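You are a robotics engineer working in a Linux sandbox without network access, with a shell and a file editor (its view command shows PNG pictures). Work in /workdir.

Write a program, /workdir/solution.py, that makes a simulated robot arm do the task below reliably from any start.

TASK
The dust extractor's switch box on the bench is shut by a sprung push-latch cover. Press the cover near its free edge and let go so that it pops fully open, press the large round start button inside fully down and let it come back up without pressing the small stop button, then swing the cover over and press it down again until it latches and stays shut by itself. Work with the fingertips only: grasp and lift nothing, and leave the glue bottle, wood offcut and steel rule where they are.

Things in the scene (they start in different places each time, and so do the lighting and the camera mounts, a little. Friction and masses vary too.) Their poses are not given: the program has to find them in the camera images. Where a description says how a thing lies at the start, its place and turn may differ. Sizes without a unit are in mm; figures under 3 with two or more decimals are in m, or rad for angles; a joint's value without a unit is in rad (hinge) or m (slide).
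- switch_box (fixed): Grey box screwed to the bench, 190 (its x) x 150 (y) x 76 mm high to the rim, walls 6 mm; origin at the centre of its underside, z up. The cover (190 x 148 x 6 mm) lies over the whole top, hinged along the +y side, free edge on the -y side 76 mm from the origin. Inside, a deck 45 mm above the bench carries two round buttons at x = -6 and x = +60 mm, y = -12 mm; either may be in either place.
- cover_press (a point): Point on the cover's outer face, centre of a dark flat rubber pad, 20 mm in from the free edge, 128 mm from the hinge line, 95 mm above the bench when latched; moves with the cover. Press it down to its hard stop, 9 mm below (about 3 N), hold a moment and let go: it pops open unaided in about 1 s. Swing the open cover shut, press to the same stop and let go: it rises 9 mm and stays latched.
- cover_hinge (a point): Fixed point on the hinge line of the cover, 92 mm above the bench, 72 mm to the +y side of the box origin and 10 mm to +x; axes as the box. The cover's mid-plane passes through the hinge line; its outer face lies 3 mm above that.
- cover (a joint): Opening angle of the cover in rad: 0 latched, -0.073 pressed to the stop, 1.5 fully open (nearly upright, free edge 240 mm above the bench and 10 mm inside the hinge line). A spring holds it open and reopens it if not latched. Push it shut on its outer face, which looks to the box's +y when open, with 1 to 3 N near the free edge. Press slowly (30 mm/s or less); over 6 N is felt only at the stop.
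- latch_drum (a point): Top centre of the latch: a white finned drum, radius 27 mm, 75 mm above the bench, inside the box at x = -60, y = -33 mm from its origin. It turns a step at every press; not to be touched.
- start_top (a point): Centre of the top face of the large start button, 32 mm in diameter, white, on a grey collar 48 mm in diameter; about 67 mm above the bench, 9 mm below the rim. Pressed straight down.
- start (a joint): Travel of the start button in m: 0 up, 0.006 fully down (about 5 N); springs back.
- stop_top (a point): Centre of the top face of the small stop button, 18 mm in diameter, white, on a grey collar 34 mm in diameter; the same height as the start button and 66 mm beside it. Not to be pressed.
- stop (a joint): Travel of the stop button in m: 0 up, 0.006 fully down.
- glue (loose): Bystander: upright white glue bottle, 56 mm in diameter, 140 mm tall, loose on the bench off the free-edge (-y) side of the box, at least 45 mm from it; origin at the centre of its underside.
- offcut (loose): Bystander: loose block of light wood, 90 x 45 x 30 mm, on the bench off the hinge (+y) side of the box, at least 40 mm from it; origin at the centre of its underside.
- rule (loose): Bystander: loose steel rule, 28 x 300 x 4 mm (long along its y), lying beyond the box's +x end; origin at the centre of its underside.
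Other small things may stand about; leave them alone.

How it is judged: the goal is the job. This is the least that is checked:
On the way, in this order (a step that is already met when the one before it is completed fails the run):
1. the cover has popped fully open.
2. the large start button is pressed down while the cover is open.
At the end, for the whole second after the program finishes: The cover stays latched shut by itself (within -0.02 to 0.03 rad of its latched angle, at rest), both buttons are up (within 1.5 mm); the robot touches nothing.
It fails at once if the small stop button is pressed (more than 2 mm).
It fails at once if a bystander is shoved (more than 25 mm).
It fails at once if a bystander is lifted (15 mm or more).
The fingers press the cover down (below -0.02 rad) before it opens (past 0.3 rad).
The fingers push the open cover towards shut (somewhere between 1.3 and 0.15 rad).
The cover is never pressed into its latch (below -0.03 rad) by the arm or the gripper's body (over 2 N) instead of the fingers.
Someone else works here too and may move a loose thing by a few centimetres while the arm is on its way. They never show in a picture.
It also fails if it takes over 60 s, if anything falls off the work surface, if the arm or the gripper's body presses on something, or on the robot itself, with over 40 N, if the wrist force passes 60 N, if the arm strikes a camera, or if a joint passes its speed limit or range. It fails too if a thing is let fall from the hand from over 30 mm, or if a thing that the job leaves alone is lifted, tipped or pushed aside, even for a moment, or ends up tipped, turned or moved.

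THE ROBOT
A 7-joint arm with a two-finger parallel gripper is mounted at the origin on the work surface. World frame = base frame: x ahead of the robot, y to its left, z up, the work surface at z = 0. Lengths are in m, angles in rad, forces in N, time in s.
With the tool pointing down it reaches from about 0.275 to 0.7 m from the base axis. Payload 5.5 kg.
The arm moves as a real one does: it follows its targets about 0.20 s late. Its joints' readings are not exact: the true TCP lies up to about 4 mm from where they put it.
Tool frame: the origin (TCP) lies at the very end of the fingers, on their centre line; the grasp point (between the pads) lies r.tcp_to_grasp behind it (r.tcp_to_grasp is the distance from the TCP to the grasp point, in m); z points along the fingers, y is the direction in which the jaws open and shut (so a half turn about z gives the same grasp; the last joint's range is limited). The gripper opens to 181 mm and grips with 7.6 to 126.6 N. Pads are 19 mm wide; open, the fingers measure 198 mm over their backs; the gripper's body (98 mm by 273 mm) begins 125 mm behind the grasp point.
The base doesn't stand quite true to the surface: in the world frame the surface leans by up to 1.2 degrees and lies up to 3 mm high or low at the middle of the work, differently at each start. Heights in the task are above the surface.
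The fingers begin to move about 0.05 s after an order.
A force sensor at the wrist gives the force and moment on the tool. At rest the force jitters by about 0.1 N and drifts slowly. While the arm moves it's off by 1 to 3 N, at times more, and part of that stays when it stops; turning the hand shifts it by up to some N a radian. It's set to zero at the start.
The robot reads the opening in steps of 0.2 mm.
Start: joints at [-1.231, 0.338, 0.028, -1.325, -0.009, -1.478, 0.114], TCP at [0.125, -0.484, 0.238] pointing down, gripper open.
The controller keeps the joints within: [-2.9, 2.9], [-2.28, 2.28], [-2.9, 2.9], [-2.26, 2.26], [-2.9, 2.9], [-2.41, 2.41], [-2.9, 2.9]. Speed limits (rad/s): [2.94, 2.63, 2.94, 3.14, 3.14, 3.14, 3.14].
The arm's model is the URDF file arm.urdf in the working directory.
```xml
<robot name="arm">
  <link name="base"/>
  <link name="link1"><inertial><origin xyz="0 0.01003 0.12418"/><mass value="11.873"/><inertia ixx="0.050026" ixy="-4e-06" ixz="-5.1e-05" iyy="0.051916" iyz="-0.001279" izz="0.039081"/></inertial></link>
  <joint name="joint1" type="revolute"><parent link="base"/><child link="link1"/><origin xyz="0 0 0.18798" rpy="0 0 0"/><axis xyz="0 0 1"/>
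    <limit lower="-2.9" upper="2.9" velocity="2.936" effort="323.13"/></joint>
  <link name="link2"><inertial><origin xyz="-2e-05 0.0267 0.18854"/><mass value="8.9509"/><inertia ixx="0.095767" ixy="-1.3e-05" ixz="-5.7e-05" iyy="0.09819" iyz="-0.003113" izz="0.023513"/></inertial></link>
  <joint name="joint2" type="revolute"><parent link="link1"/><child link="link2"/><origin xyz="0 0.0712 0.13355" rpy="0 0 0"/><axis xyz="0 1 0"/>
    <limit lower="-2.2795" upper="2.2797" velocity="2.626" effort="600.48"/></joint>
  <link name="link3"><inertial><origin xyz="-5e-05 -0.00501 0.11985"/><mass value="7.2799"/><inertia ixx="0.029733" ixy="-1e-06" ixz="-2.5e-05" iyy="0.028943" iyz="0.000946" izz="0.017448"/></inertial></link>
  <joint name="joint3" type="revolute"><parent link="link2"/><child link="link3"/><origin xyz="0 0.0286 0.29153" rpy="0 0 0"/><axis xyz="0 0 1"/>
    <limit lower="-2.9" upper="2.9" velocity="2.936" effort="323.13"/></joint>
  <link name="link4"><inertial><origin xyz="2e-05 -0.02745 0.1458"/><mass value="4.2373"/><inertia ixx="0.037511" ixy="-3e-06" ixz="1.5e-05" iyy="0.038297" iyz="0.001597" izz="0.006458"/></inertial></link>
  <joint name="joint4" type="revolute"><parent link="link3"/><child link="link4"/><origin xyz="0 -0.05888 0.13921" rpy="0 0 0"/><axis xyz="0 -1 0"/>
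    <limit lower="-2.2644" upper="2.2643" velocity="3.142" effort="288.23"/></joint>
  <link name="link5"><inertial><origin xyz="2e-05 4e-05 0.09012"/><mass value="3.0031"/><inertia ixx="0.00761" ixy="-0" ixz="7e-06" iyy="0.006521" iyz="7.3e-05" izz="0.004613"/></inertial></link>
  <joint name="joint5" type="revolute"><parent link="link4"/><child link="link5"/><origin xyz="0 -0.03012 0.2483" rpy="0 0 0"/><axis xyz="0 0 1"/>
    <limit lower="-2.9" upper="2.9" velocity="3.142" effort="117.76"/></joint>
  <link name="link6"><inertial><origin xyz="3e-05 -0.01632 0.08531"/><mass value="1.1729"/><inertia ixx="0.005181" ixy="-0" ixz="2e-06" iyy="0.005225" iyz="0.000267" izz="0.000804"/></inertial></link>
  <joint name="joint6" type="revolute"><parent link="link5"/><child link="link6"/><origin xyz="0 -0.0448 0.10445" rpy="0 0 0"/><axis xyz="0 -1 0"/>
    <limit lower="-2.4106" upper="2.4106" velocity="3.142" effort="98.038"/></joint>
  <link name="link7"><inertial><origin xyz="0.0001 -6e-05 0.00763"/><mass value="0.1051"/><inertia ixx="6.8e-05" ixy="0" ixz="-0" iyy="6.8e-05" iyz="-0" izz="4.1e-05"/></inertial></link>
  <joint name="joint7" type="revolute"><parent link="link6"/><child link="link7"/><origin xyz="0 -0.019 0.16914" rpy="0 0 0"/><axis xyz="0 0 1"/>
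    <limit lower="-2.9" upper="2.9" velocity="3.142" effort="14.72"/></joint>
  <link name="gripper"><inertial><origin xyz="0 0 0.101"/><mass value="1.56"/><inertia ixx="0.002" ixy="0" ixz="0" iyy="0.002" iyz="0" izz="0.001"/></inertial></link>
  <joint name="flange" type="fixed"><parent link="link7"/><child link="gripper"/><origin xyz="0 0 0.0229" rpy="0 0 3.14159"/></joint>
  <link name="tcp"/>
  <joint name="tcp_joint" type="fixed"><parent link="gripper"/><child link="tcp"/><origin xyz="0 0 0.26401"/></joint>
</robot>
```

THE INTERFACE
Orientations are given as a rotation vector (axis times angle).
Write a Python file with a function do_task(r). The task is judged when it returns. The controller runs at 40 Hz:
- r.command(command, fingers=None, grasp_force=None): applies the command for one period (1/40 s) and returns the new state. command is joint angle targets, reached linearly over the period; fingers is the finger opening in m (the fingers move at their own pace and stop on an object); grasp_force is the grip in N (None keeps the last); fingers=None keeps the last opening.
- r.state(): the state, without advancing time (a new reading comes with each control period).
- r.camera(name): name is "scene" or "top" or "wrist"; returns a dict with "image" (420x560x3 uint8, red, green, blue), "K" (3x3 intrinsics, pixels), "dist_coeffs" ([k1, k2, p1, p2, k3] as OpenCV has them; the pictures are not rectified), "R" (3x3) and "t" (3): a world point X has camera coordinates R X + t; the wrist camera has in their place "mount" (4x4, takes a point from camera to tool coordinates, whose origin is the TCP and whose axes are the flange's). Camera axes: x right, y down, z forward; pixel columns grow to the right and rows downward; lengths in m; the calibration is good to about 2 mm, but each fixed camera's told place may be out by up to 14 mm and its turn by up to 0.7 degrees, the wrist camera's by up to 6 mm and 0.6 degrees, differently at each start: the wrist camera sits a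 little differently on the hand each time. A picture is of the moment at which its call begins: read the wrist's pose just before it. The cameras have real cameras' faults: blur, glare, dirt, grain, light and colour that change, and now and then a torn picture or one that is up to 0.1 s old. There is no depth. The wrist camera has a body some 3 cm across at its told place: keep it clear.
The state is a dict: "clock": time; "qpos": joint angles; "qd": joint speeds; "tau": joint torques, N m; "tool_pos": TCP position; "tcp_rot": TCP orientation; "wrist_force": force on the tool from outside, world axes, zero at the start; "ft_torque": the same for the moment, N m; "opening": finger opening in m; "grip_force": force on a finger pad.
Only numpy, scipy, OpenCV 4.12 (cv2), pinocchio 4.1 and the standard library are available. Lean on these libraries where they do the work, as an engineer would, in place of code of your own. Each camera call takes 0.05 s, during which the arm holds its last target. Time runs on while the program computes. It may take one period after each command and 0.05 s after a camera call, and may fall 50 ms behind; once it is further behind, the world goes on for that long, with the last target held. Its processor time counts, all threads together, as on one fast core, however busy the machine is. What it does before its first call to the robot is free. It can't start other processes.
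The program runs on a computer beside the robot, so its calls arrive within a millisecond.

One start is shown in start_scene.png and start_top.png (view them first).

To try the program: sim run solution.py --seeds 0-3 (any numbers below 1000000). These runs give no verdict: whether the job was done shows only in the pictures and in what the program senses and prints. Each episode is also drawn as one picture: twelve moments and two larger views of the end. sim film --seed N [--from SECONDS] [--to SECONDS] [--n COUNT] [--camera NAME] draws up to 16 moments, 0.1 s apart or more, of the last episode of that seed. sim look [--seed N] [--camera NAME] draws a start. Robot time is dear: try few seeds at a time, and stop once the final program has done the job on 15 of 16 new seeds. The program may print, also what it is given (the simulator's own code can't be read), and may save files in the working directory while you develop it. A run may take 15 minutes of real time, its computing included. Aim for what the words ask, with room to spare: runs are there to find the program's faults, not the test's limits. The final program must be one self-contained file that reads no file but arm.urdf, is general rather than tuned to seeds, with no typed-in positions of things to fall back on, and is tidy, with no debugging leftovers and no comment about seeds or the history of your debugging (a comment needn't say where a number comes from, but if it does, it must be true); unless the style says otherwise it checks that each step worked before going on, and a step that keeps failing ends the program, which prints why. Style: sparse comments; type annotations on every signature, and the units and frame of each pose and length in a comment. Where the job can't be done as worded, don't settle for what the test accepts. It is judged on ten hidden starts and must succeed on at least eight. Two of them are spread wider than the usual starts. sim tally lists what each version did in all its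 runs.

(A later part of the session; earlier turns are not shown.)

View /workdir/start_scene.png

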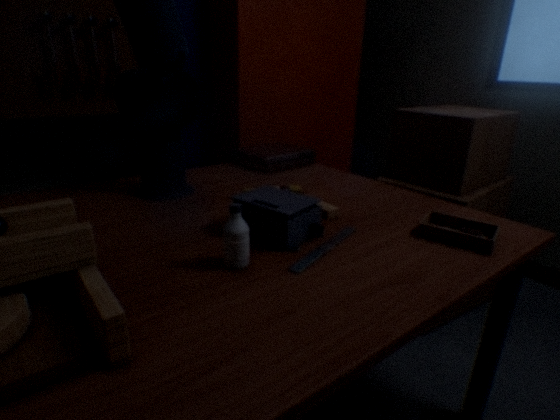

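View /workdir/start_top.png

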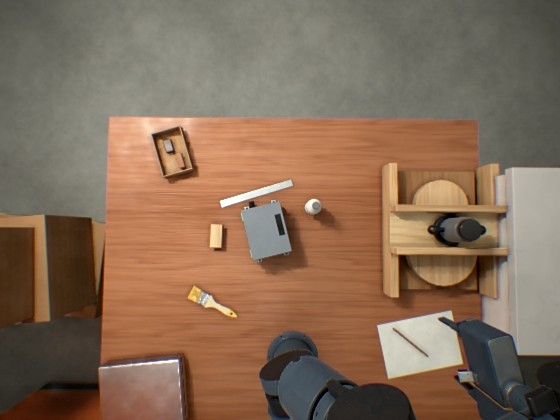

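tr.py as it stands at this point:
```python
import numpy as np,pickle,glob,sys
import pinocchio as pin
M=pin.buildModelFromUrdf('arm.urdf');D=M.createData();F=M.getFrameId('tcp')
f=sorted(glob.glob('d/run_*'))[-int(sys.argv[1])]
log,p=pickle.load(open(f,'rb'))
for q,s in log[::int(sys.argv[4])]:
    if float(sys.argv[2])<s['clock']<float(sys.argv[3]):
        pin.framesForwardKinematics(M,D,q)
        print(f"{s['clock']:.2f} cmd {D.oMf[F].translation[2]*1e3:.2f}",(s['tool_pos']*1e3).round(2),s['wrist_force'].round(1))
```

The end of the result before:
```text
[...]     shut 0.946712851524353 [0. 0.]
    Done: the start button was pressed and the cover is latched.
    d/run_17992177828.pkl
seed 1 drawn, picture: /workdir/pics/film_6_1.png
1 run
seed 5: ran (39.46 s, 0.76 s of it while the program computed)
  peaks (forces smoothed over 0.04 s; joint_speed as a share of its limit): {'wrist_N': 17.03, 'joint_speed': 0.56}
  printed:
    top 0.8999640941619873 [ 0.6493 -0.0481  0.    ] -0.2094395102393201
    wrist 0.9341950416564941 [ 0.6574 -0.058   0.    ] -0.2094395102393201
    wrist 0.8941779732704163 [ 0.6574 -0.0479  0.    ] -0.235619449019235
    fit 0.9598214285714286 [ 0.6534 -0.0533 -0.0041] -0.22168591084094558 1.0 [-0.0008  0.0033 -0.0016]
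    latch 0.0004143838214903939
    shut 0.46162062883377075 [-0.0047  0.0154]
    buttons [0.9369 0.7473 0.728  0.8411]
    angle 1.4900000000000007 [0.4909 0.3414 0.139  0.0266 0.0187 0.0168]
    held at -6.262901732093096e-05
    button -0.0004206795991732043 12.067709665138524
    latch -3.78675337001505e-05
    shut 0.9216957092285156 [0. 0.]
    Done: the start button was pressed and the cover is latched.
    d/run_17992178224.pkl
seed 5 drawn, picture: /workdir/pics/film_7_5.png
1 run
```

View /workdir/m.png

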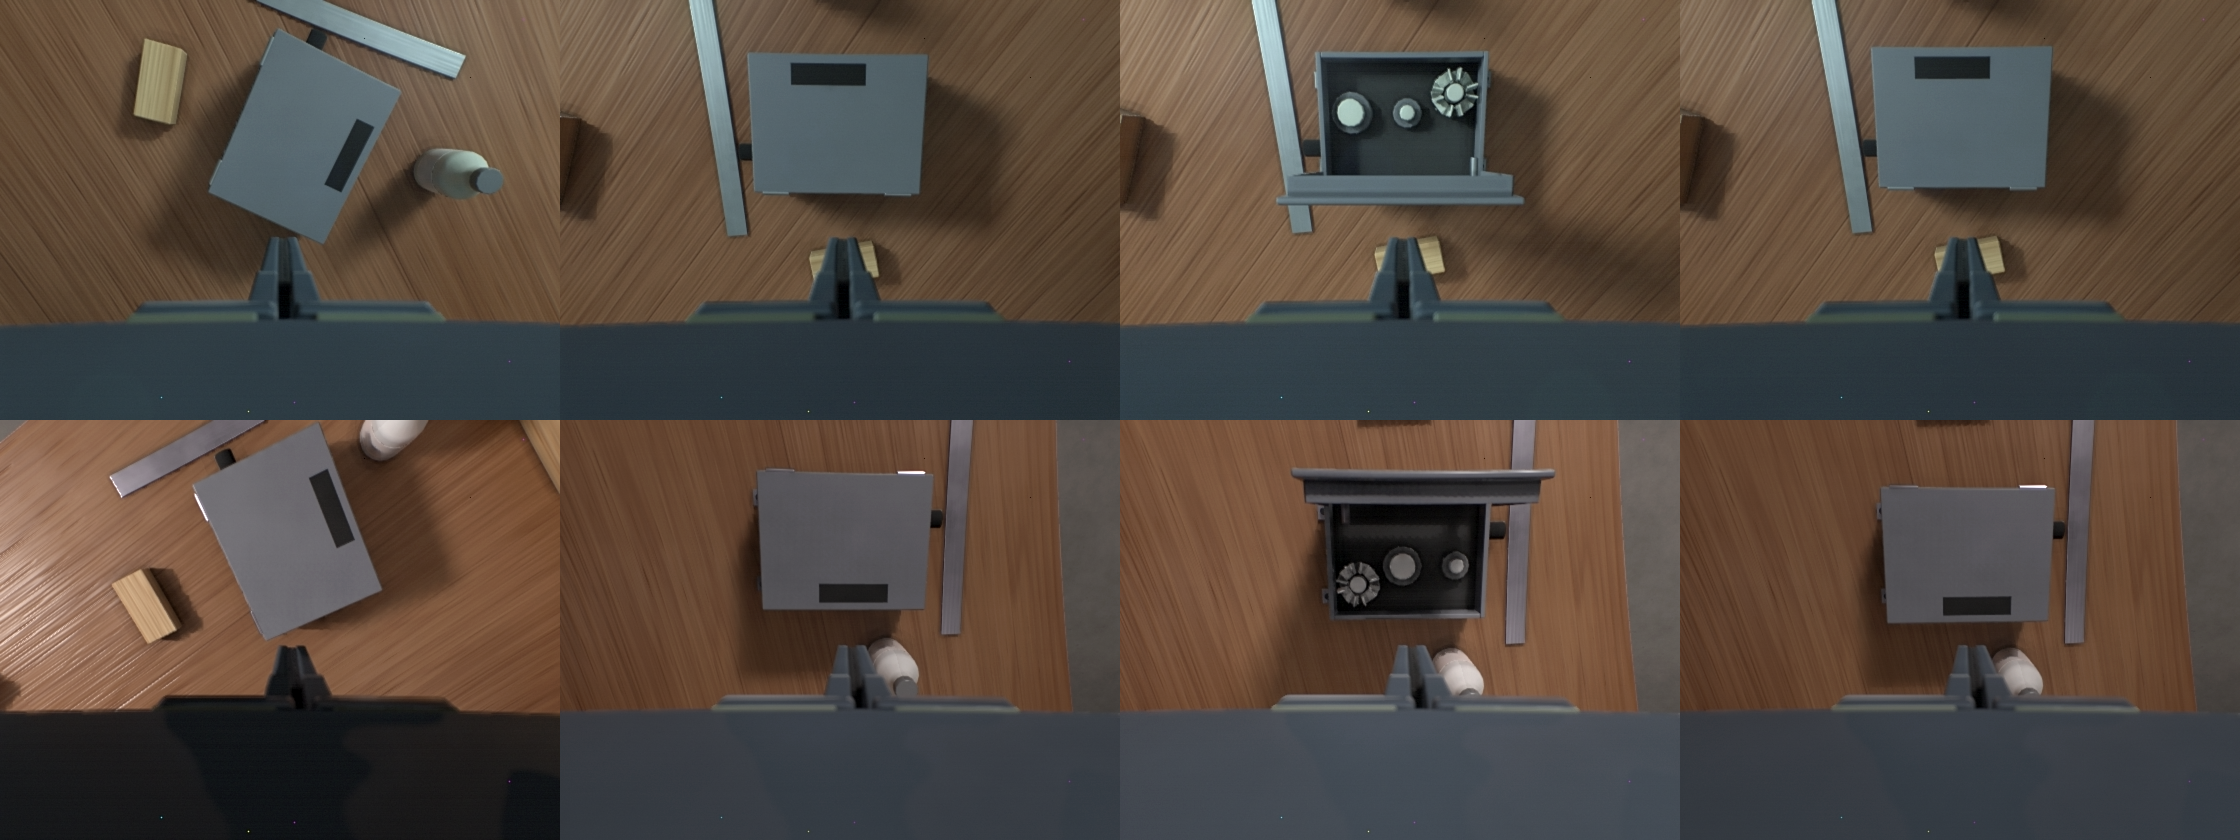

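```bash
cd /workdir; python3 tr.py 2 19 37 3
```

View /workdir/pics/film_7_5.png

```text
19.07 cmd 81.63 [519.76 227.64  82.72] [ 0.3 -0.1 -0. ]
19.14 cmd 81.63 [519.7  227.75  82.47] [ 0.4 -0.2  0. ]
19.22 cmd 81.63 [519.61 227.8   82.25] [ 0.4 -0.2  0.1]
19.29 cmd 80.13 [519.5  227.8   82.04] [ 0.5  0.  -0.1]
19.37 cmd 78.63 [519.53 227.82  81.63] [ 0.4 -0.3  0.1]
19.44 cmd 77.13 [519.53 227.84  80.73] [0.6 0.  0. ]
19.52 cmd 75.63 [519.4 227.8  79.4] [0.3 0.1 0.2]
19.59 cmd 74.13 [519.28 227.77  77.88] [ 0.2 -0.3 -0.1]
19.67 cmd 72.63 [519.22 227.76  76.35] [-0.3  0.   0.1]
19.74 cmd 71.13 [519.21 227.75  74.86] [ 0.  -0.2  0.2]
19.82 cmd 69.63 [519.21 227.76  73.38] [ 0.5 -0.1 -0. ]
19.89 cmd 68.13 [519.23 227.78  71.92] [ 0.2  0.4 -0.2]
19.97 cmd 67.38 [519.23 227.78  70.45] [0.4 0.4 0.1]
20.04 cmd 67.00 [519.18 227.77  69.04] [-0.2  0.2  0.1]
20.12 cmd 66.63 [519.16 227.76  68.04] [0.  0.4 1.7]
20.19 cmd 66.25 [519.17 227.77  67.44] [-0.3  0.2  1.9]
20.27 cmd 65.88 [519.18 227.78  67.01] [-0.2  0.2  2.1]
20.34 cmd 65.50 [519.19 227.79  66.63] [-0.5 -0.1  2.4]
20.42 cmd 65.13 [519.2  227.79  66.24] [-0.4 -0.   2.4]
20.49 cmd 64.75 [519.19 227.79  65.83] [-0.6 -0.2  2.9]
20.57 cmd 64.38 [519.18 227.79  65.42] [-0.8 -0.6  3.1]
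20.64 cmd 64.00 [519.18 227.79  65.02] [-1.  -0.3  3.3]
20.72 cmd 63.63 [519.18 227.79  64.63] [-1.  -0.7  3.6]
20.79 cmd 63.25 [519.17 227.79  64.25] [-1.2 -0.4  4.2]
20.87 cmd 62.88 [519.18 227.79  63.87] [-1.3 -1.   4.2]
20.94 cmd 62.50 [519.17 227.8   63.5 ] [-1.4 -0.7  4.1]
21.02 cmd 62.13 [519.17 227.79  63.11] [-1.5 -0.9  4.7]
21.09 cmd 61.75 [519.17 227.78  62.74] [-1.6 -0.8  4.7]
21.17 cmd 61.38 [519.15 227.79  62.42] [-2.  -1.1 10.2]
21.24 cmd 62.12 [519.19 227.8   62.3 ] [-2.4 -1.8 14.3]
21.32 cmd 62.12 [519.17 227.8   62.29] [-2.8 -1.9 14.6]
21.39 cmd 62.12 [519.17 227.8   62.29] [-2.7 -1.7 14.3]
21.47 cmd 62.12 [519.17 227.8   62.29] [-2.6 -1.7 14.3]
21.54 cmd 62.12 [519.17 227.79  62.3 ] [-2.5 -1.7 14.4]
21.62 cmd 62.12 [519.17 227.79  62.29] [-2.7 -1.5 14.5]
21.69 cmd 62.12 [519.17 227.8   62.29] [-2.7 -1.4 14.5]
21.77 cmd 62.18 [519.17 227.8   62.29] [-2.7 -1.6 14.5]
21.84 cmd 62.47 [519.17 227.8   62.29] [-2.8 -1.6 14.4]
21.92 cmd 63.09 [519.17 227.8   62.29] [-2.6 -1.6 14.4]
21.99 cmd 63.96 [519.18 227.8   62.29] [-2.6 -1.7 14.5]
22.07 cmd 64.96 [519.17 227.79  62.29] [-2.5 -1.6 14.5]
22.14 cmd 65.89 [519.17 227.8   62.3 ] [-2.5 -1.6 14.3]
22.22 cmd 66.61 [519.16 227.79  62.29] [-2.7 -1.6 14.5]
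22.29 cmd 67.01 [519.06 227.75  62.32] [ 0.8 -0.7 13.8]
22.37 cmd 67.12 [518.96 227.72  62.34] [ 3.4  0.4 13.1]
22.44 cmd 67.12 [518.89 227.7   62.35] [ 5.6  0.9 12.7]
22.52 cmd 67.12 [518.84 227.69  62.35] [ 6.4  1.1 12.5]
22.59 cmd 67.12 [518.83 227.68  62.36] [ 7.1  1.5 12.5]
22.67 cmd 67.12 [518.81 227.69  62.37] [ 7.4  1.5 12.1]
22.74 cmd 67.12 [518.81 227.68  62.37] [ 7.5  1.4 12.2]
22.82 cmd 67.12 [518.79 227.69  62.36] [ 7.6  1.5 12.4]
22.89 cmd 67.12 [518.8  227.68  62.36] [ 7.7  1.9 12.2]
22.97 cmd 67.21 [518.8  227.68  62.37] [ 7.5  1.7 12.1]
23.04 cmd 67.68 [518.78 227.68  62.36] [ 7.7  1.7 12.1]
23.12 cmd 68.66 [518.75 227.67  62.37] [ 8.7  1.9 12. ]
23.19 cmd 70.07 [518.65 227.63  62.39] [10.7  2.6 11.5]
23.27 cmd 71.66 [518.   227.44  62.43] [ 9.9  3.1 10.6]
23.34 cmd 73.15 [516.68 227.07  62.76] [3.5 1.1 4.3]
23.42 cmd 74.30 [515.77 226.82  63.63] [4.1 1.2 3.8]
23.49 cmd 74.94 [515.55 226.84  65.65] [ 3.1 -1.   2.1]
23.57 cmd 75.12 [515.92 227.09  68.59] [-1.3 -0.7  1.2]
23.64 cmd 75.12 [517.11 227.59  71.15] [-0.1  0.3 -0.1]
23.72 cmd 75.12 [517.97 227.93  72.93] [ 0.1 -0.2 -0.1]
23.79 cmd 75.12 [518.39 228.09  73.9 ] [ 0.4 -0.   0.2]
23.87 cmd 75.12 [518.57 228.18  74.33] [ 0.2  0.3 -0.1]
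23.94 cmd 75.12 [518.66 228.23  74.52] [ 0.7  0.2 -0.2]
24.02 cmd 75.14 [518.75 228.27  74.66] [ 0.4  0.4 -0.4]
24.09 cmd 75.93 [518.82 228.3   74.8 ] [ 0.4  0.3 -0.2]
24.17 cmd 79.06 [518.82 228.31  75.02] [ 0.3  0.3 -0.4]
24.24 cmd 85.53 [518.64 228.29  75.88] [ 0.4 -0.1 -0.6]
24.32 cmd 95.77 [518.35 228.34  78.36] [ 0.7 -0.8 -0.9]
24.39 cmd 109.72 [518.33 228.19  83.53] [-0.2 -0.5 -1.5]
24.47 cmd 126.90 [518.72 227.92  92.13] [ 0.9 -0.1 -1. ]
24.54 cmd 146.55 [519.35 227.79 104.23] [ 0.8 -0.2 -2.1]
24.62 cmd 167.68 [520.34 226.98 119.44] [-0.1  0.6 -2.2]
24.69 cmd 189.20 [521.68 225.75 137.33] [ 0.5  0.8 -1.8]
24.77 cmd 209.96 [523.24 224.34 157.16] [ 2.3 -0.1 -1.8]
24.84 cmd 228.89 [524.88 222.85 177.96] [-0.3  0.8 -0.7]
24.92 cmd 245.06 [526.48 221.32 198.6 ] [ 0.   0.6 -0.5]
24.99 cmd 257.80 [527.95 219.78 217.97] [ 1.8 -0.3 -0.7]
25.07 cmd 266.77 [529.31 218.21 235.68] [ 0.9 -0.2  0.8]
25.14 cmd 272.06 [530.54 216.79 251.43] [1.6 0.2 1.6]
25.22 cmd 274.26 [531.49 215.6  263.86] [0.7 0.3 1.5]
25.29 cmd 274.62 [531.98 214.69 271.79] [0.6 0.2 1.5]
25.37 cmd 274.65 [532.01 213.84 275.5 ] [0.3 0.3 0.9]
25.44 cmd 274.86 [531.62 212.88 275.96] [ 0.2 -0.1  0.4]
25.52 cmd 275.37 [531.06 212.44 275.22] [ 0.   0.6 -1.4]
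25.59 cmd 276.21 [530.93 212.5  275.17] [ 1.5 -0.4  0.2]
25.67 cmd 277.38 [528.26 213.13 273.96] [ 1.7 -0.8 -0.4]
25.74 cmd 278.85 [523.13 215.34 272.9 ] [ 1.4 -1.4 -1.5]
25.82 cmd 280.52 [515.43 219.65 274.  ] [ 0.3  0.2 -0.6]
25.89 cmd 282.31 [506.26 225.46 276.16] [ 1.8  0.5 -0.8]
25.97 cmd 284.09 [495.28 232.27 278.44] [0.8 0.1 0.5]
26.04 cmd 285.77 [483.02 239.76 280.72] [1.2 0.1 0.4]
26.12 cmd 287.23 [470.28 247.49 282.96] [ 0.5 -0.2 -0.7]
26.19 cmd 288.41 [457.9  255.   285.07] [ 0.1  0.3 -0.1]
26.27 cmd 289.25 [446.59 261.84 286.9 ] [ 0.7 -0.2 -0.3]
26.34 cmd 289.75 [436.97 267.64 288.36] [-0.   1.1 -0.2]
26.42 cmd 289.97 [429.49 272.15 289.42] [-1.1  0.5 -0.2]
26.49 cmd 290.00 [424.61 275.23 289.97] [-0.5  1.  -0.5]
26.57 cmd 290.00 [421.8  276.87 289.99] [-0.2  0.8 -0.4]
26.64 cmd 290.00 [420.48 277.45 289.77] [0.1 0.5 0.3]
26.72 cmd 289.64 [420.01 277.53 289.55] [0.1 0.4 0.1]
26.79 cmd 287.52 [419.85 277.5  289.39] [0.3 0.2 0.3]
26.87 cmd 282.77 [419.85 277.65 288.95] [0.3 0.  0.6]
26.94 cmd 275.35 [419.91 277.92 287.31] [0.  0.6 1. ]
27.02 cmd 265.80 [419.88 278.18 283.63] [0.5 0.5 1.3]
27.09 cmd 255.10 [419.72 278.31 277.58] [-0.2  0.5  0.9]
27.17 cmd 244.39 [419.49 278.32 269.43] [0.3 0.4 0.7]
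27.24 cmd 234.84 [419.27 278.25 260.15] [0.1 1.  1. ]
27.32 cmd 227.42 [419.08 278.24 250.76] [0.4 0.1 0.8]
27.39 cmd 222.67 [418.9  278.19 242.12] [0.1 0.9 0.1]
27.47 cmd 220.55 [418.75 278.17 234.99] [-0.2  0.2 -1.1]
27.54 cmd 220.19 [418.78 278.26 229.81] [ 0.8  0.  -0. ]
27.62 cmd 220.19 [418.87 278.39 226.01] [0.4 0.5 0.3]
27.69 cmd 220.21 [418.98 278.5  223.45] [0.4 0.1 0. ]
27.77 cmd 220.24 [419.05 278.57 221.92] [ 0.1  0.4 -0. ]
27.84 cmd 220.30 [419.22 278.41 221.15] [0.4 0.2 0.3]
27.92 cmd 220.40 [419.31 278.31 220.84] [0.1 0.4 0.1]
27.99 cmd 220.54 [419.3  278.3  220.72] [0.4 0.5 0.2]
28.07 cmd 220.71 [419.29 278.3  220.67] [0.3 0.4 0.3]
28.14 cmd 220.91 [419.39 278.11 220.6 ] [0.4 0.6 0.4]
28.22 cmd 221.13 [419.97 277.2  220.5 ] [0.2 1.1 0.2]
28.29 cmd 221.36 [420.94 275.67 220.38] [ 0.5 -0.   0.3]
28.37 cmd 221.57 [422.13 273.81 220.24] [ 0.4 -0.1 -0.1]
28.44 cmd 221.75 [423.45 271.7  220.08] [ 0.3  0.1 -0.1]
28.52 cmd 221.86 [424.89 269.36 219.89] [0.7 0.1 0.8]
28.59 cmd 221.87 [426.   266.4  219.66] [-0.4 -0.1 -0. ]
28.67 cmd 221.75 [427.99 263.73 220.08] [-0.   0.1 -0.2]
28.74 cmd 221.46 [430.66 261.22 220.75] [-1.5  1.1 -0.6]
28.82 cmd 220.97 [433.32 258.25 221.05] [-1.2  1.6 -0.9]
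28.89 cmd 220.24 [436.1  254.89 221.04] [-1.2  1.4 -0.5]
28.97 cmd 219.24 [438.92 251.12 220.79] [-0.8  1.7 -1.2]
29.04 cmd 217.93 [441.74 246.95 220.3 ] [ 0.3  2.5 -1. ]
29.12 cmd 216.29 [444.45 242.35 219.54] [ 0.7  2.9 -0.6]
29.19 cmd 214.30 [447.21 237.53 218.44] [-1.4  2.6 -0.9]
29.27 cmd 211.95 [451.01 233.14 217.07] [-2.4  0.9 -0.9]
29.34 cmd 209.22 [455.26 228.91 215.51] [-2.4  0.8 -0.2]
29.42 cmd 206.13 [459.75 224.65 213.79] [-1.8  1.8 -0.1]
29.49 cmd 202.69 [464.39 220.45 211.9 ] [-2.3  1.2 -0.3]
29.57 cmd 198.91 [469.2  216.31 209.81] [-0.8  1.3  0.3]
29.64 cmd 194.83 [472.86 211.58 206.46] [-0.3  2.4 -0.2]
29.72 cmd 190.47 [475.86 206.58 202.19] [1.3 2.6 1.9]
29.79 cmd 185.90 [478.57 201.64 197.78] [0.2 2.6 1.1]
29.87 cmd 181.14 [481.37 197.02 193.25] [1.  3.2 2.3]
29.94 cmd 176.26 [484.13 192.7  188.57] [0.6 3.1 0.9]
30.02 cmd 171.32 [486.8  188.63 183.76] [0.1 3.5 0.4]
30.09 cmd 166.37 [489.51 184.46 178.92] [-0.7  3.   0.3]
30.17 cmd 161.46 [491.97 180.91 173.97] [-1.4  2.5  0.3]
30.24 cmd 156.66 [494.3  177.68 169.05] [-1.2  2.7  0.9]
30.32 cmd 152.02 [496.42 174.77 164.16] [-1.   2.3  0.8]
30.39 cmd 147.59 [498.36 172.15 159.34] [-1.3  2.7  0.8]
30.47 cmd 143.40 [500.1  169.85 154.67] [-0.8  1.6  0.9]
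30.54 cmd 139.51 [501.62 167.84 150.16] [-1.4  1.6  0.8]
30.62 cmd 135.93 [502.96 166.08 145.89] [-1.2  1.5  2.1]
30.69 cmd 132.70 [504.1  164.56 141.87] [-1.8  1.9  1.6]
30.77 cmd 129.84 [505.06 163.26 138.15] [-2.5  1.9  1. ]
30.84 cmd 127.34 [505.89 162.18 134.77] [-1.4  1.5  1.5]
30.92 cmd 125.22 [506.58 161.26 131.73] [-0.6  1.3  1.2]
30.99 cmd 123.47 [507.15 160.51 129.05] [-0.8  1.   1.4]
31.07 cmd 122.07 [507.61 159.89 126.73] [-1.2  1.8  1.6]
31.14 cmd 121.00 [507.98 159.4  124.77] [-1.4  1.5  1.1]
31.22 cmd 120.24 [508.27 159.02 123.18] [-1.4  1.8  1.8]
31.29 cmd 119.73 [508.49 158.72 121.91] [-1.2  1.7  1.8]
31.37 cmd 119.44 [508.66 158.51 120.97] [-1.2  1.8  2. ]
31.44 cmd 119.32 [508.77 158.37 120.29] [-1.2  1.4  1.9]
31.52 cmd 119.29 [508.85 158.29 119.86] [-1.2  1.4  1.9]
31.59 cmd 119.29 [508.89 158.22 119.6 ] [-1.3  1.5  1.6]
31.67 cmd 119.29 [508.92 158.21 119.47] [-1.5  1.3  1.5]
31.74 cmd 119.29 [508.93 158.18 119.42] [-1.4  1.2  1.7]
31.82 cmd 119.29 [508.94 158.19 119.38] [-1.6  1.4  1.9]
31.89 cmd 119.29 [508.93 158.18 119.35] [-1.5  1.4  1.7]
31.97 cmd 118.79 [508.93 158.17 119.33] [-1.5  1.5  1.7]
32.04 cmd 117.29 [508.96 158.18 119.28] [-1.6  1.1  1.9]
32.12 cmd 115.79 [509.01 158.18 118.83] [-1.5  0.3  1.7]
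32.19 cmd 114.29 [509.05 158.13 117.84] [-0.8 -0.8  2.3]
32.27 cmd 112.79 [509.15 157.9  116.54] [-0.9 -0.2  2.3]
32.34 cmd 111.29 [509.19 157.8  115.07] [ 0.2 -1.4  2.6]
32.42 cmd 109.79 [509.23 157.82 113.59] [ 0.5 -0.9  2.3]
32.49 cmd 108.29 [509.24 157.84 112.12] [ 0.6 -0.9  2.4]
32.57 cmd 106.79 [509.22 157.87 110.65] [ 1.1 -1.3  2.4]
32.64 cmd 105.29 [509.19 157.89 109.16] [ 1.4 -1.2  2.1]
32.72 cmd 103.79 [509.15 157.9  107.67] [ 1.  -1.2  2.6]
32.79 cmd 102.29 [509.13 157.92 106.17] [ 1.  -1.   2.6]
32.87 cmd 100.79 [509.09 157.94 104.65] [ 1.5 -0.9  2.6]
32.94 cmd 99.29 [509.06 157.93 103.15] [ 1.4 -0.8  2.8]
33.02 cmd 97.79 [509.03 157.97 101.63] [ 0.9 -1.3  2.8]
33.09 cmd 96.29 [509.   157.98 100.14] [ 0.9 -1.9  2.2]
33.17 cmd 94.79 [508.97 157.99  98.63] [ 0.9 -1.3  2.5]
33.24 cmd 93.29 [508.95 158.02  97.12] [ 1.2 -1.8  3. ]
33.32 cmd 91.79 [508.92 158.03  95.62] [ 1.2 -2.   2.7]
33.39 cmd 90.29 [508.9  158.04  94.12] [ 1.  -2.   2.1]
33.47 cmd 89.91 [508.86 158.05  92.62] [ 1.3 -1.8  2.5]
33.54 cmd 89.54 [508.82 158.07  91.3 ] [ 0.8 -1.3  2.8]
33.62 cmd 89.16 [508.82 158.08  90.43] [ 1.  -1.8  3. ]
33.69 cmd 88.79 [508.81 158.1   89.86] [ 0.8 -1.6  3. ]
33.77 cmd 88.41 [508.81 158.12  89.44] [ 0.7 -1.8  2.7]
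33.84 cmd 88.04 [508.81 158.12  89.06] [ 0.2 -1.6  2.9]
33.92 cmd 87.66 [508.8  158.13  88.67] [-0.1 -1.9  3. ]
33.99 cmd 87.29 [508.8  158.14  88.27] [ 0.1 -2.1  3.1]
34.07 cmd 86.91 [508.78 158.14  87.86] [-0.2 -2.   2.9]
34.14 cmd 86.54 [508.77 158.16  87.46] [-0.3 -1.7  3. ]
34.22 cmd 86.16 [508.78 158.15  87.11] [-1.1 -1.8  5.3]
34.29 cmd 85.79 [508.77 158.16  86.83] [-1.7 -1.8  8.3]
34.37 cmd 86.45 [508.81 158.1   86.65] [-4.4  0.7 16. ]
34.44 cmd 86.45 [508.82 158.12  86.63] [-4.6  0.8 17.3]
34.52 cmd 86.45 [508.81 158.11  86.63] [-4.6  0.9 17.3]
34.59 cmd 86.45 [508.81 158.1   86.63] [-4.4  0.8 17.2]
34.67 cmd 86.45 [508.82 158.11  86.64] [-4.8  0.9 17.1]
34.74 cmd 86.45 [508.82 158.11  86.64] [-4.6  1.1 17.2]
34.82 cmd 86.45 [508.81 158.11  86.63] [-4.5  0.7 17.1]
34.89 cmd 86.47 [508.82 158.11  86.63] [-4.7  0.8 17.3]
34.97 cmd 86.75 [508.81 158.11  86.63] [-4.5  0.7 17.2]
35.04 cmd 87.52 [508.81 158.11  86.63] [-4.5  0.9 17.1]
35.12 cmd 88.83 [508.82 158.11  86.64] [-4.6  0.6 17.1]
35.19 cmd 90.62 [508.81 158.11  86.63] [-4.6  0.9 17.1]
35.27 cmd 92.72 [508.82 158.11  86.64] [-4.6  0.8 17.2]
35.34 cmd 94.89 [508.6  158.02  86.67] [ 4.4  3.6 14.9]
35.42 cmd 96.91 [508.25 157.84  86.77] [ 9.6  4.6 10.3]
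35.49 cmd 98.56 [506.08 156.88  87.28] [2.6 0.6 3.2]
35.57 cmd 99.69 [504.95 156.36  88.78] [1.4 0.5 1.6]
35.64 cmd 100.28 [505.34 156.45  91.88] [-1.2 -0.8  2.2]
35.72 cmd 100.44 [506.88 157.06  95.16] [0.4 0.1 1. ]
35.79 cmd 100.68 [508.01 157.5   97.63] [0.3 0.1 0.6]
35.87 cmd 103.68 [508.43 157.66  99.01] [0.1 0.6 0.3]
35.94 cmd 111.93 [508.36 157.61 100.08] [0.1 0.3 0.2]
36.02 cmd 126.07 [508.16 157.31 102.77] [-0.4  0.1 -1.6]
36.09 cmd 145.29 [508.83 155.97 109.27] [-0.6  0.6 -2.1]
36.17 cmd 167.76 [510.81 153.53 120.69] [-0.6  0.8 -2.5]
36.24 cmd 191.10 [513.74 150.14 136.8 ] [-0.2  0.7 -1.3]
36.32 cmd 212.74 [517.53 146.09 156.65] [ 0.9 -0.  -1.7]
36.39 cmd 230.43 [521.79 141.72 178.41] [ 1.6 -2.2  1. ]
36.47 cmd 242.63 [525.92 137.41 199.75] [-0.  -1.   1.6]
36.54 cmd 248.97 [529.42 133.55 218.39] [0.2 1.1 1.6]
36.62 cmd 250.67 [531.98 130.49 232.88] [-0.2 -0.1  1.2]
36.69 cmd 250.74 [533.5  128.41 242.75] [ 0.4 -1.   2.4]
36.77 cmd 251.19 [533.82 127.13 248.04] [1.1 0.3 1.1]
36.84 cmd 252.47 [533.05 126.56 250.13] [ 0.1  0.5 -0. ]
36.92 cmd 254.77 [531.72 126.22 250.46] [-0.1 -1.3 -0.2]
36.99 cmd 258.09 [530.26 128.84 251.47] [ 0.5 -1.3 -0.5]
```

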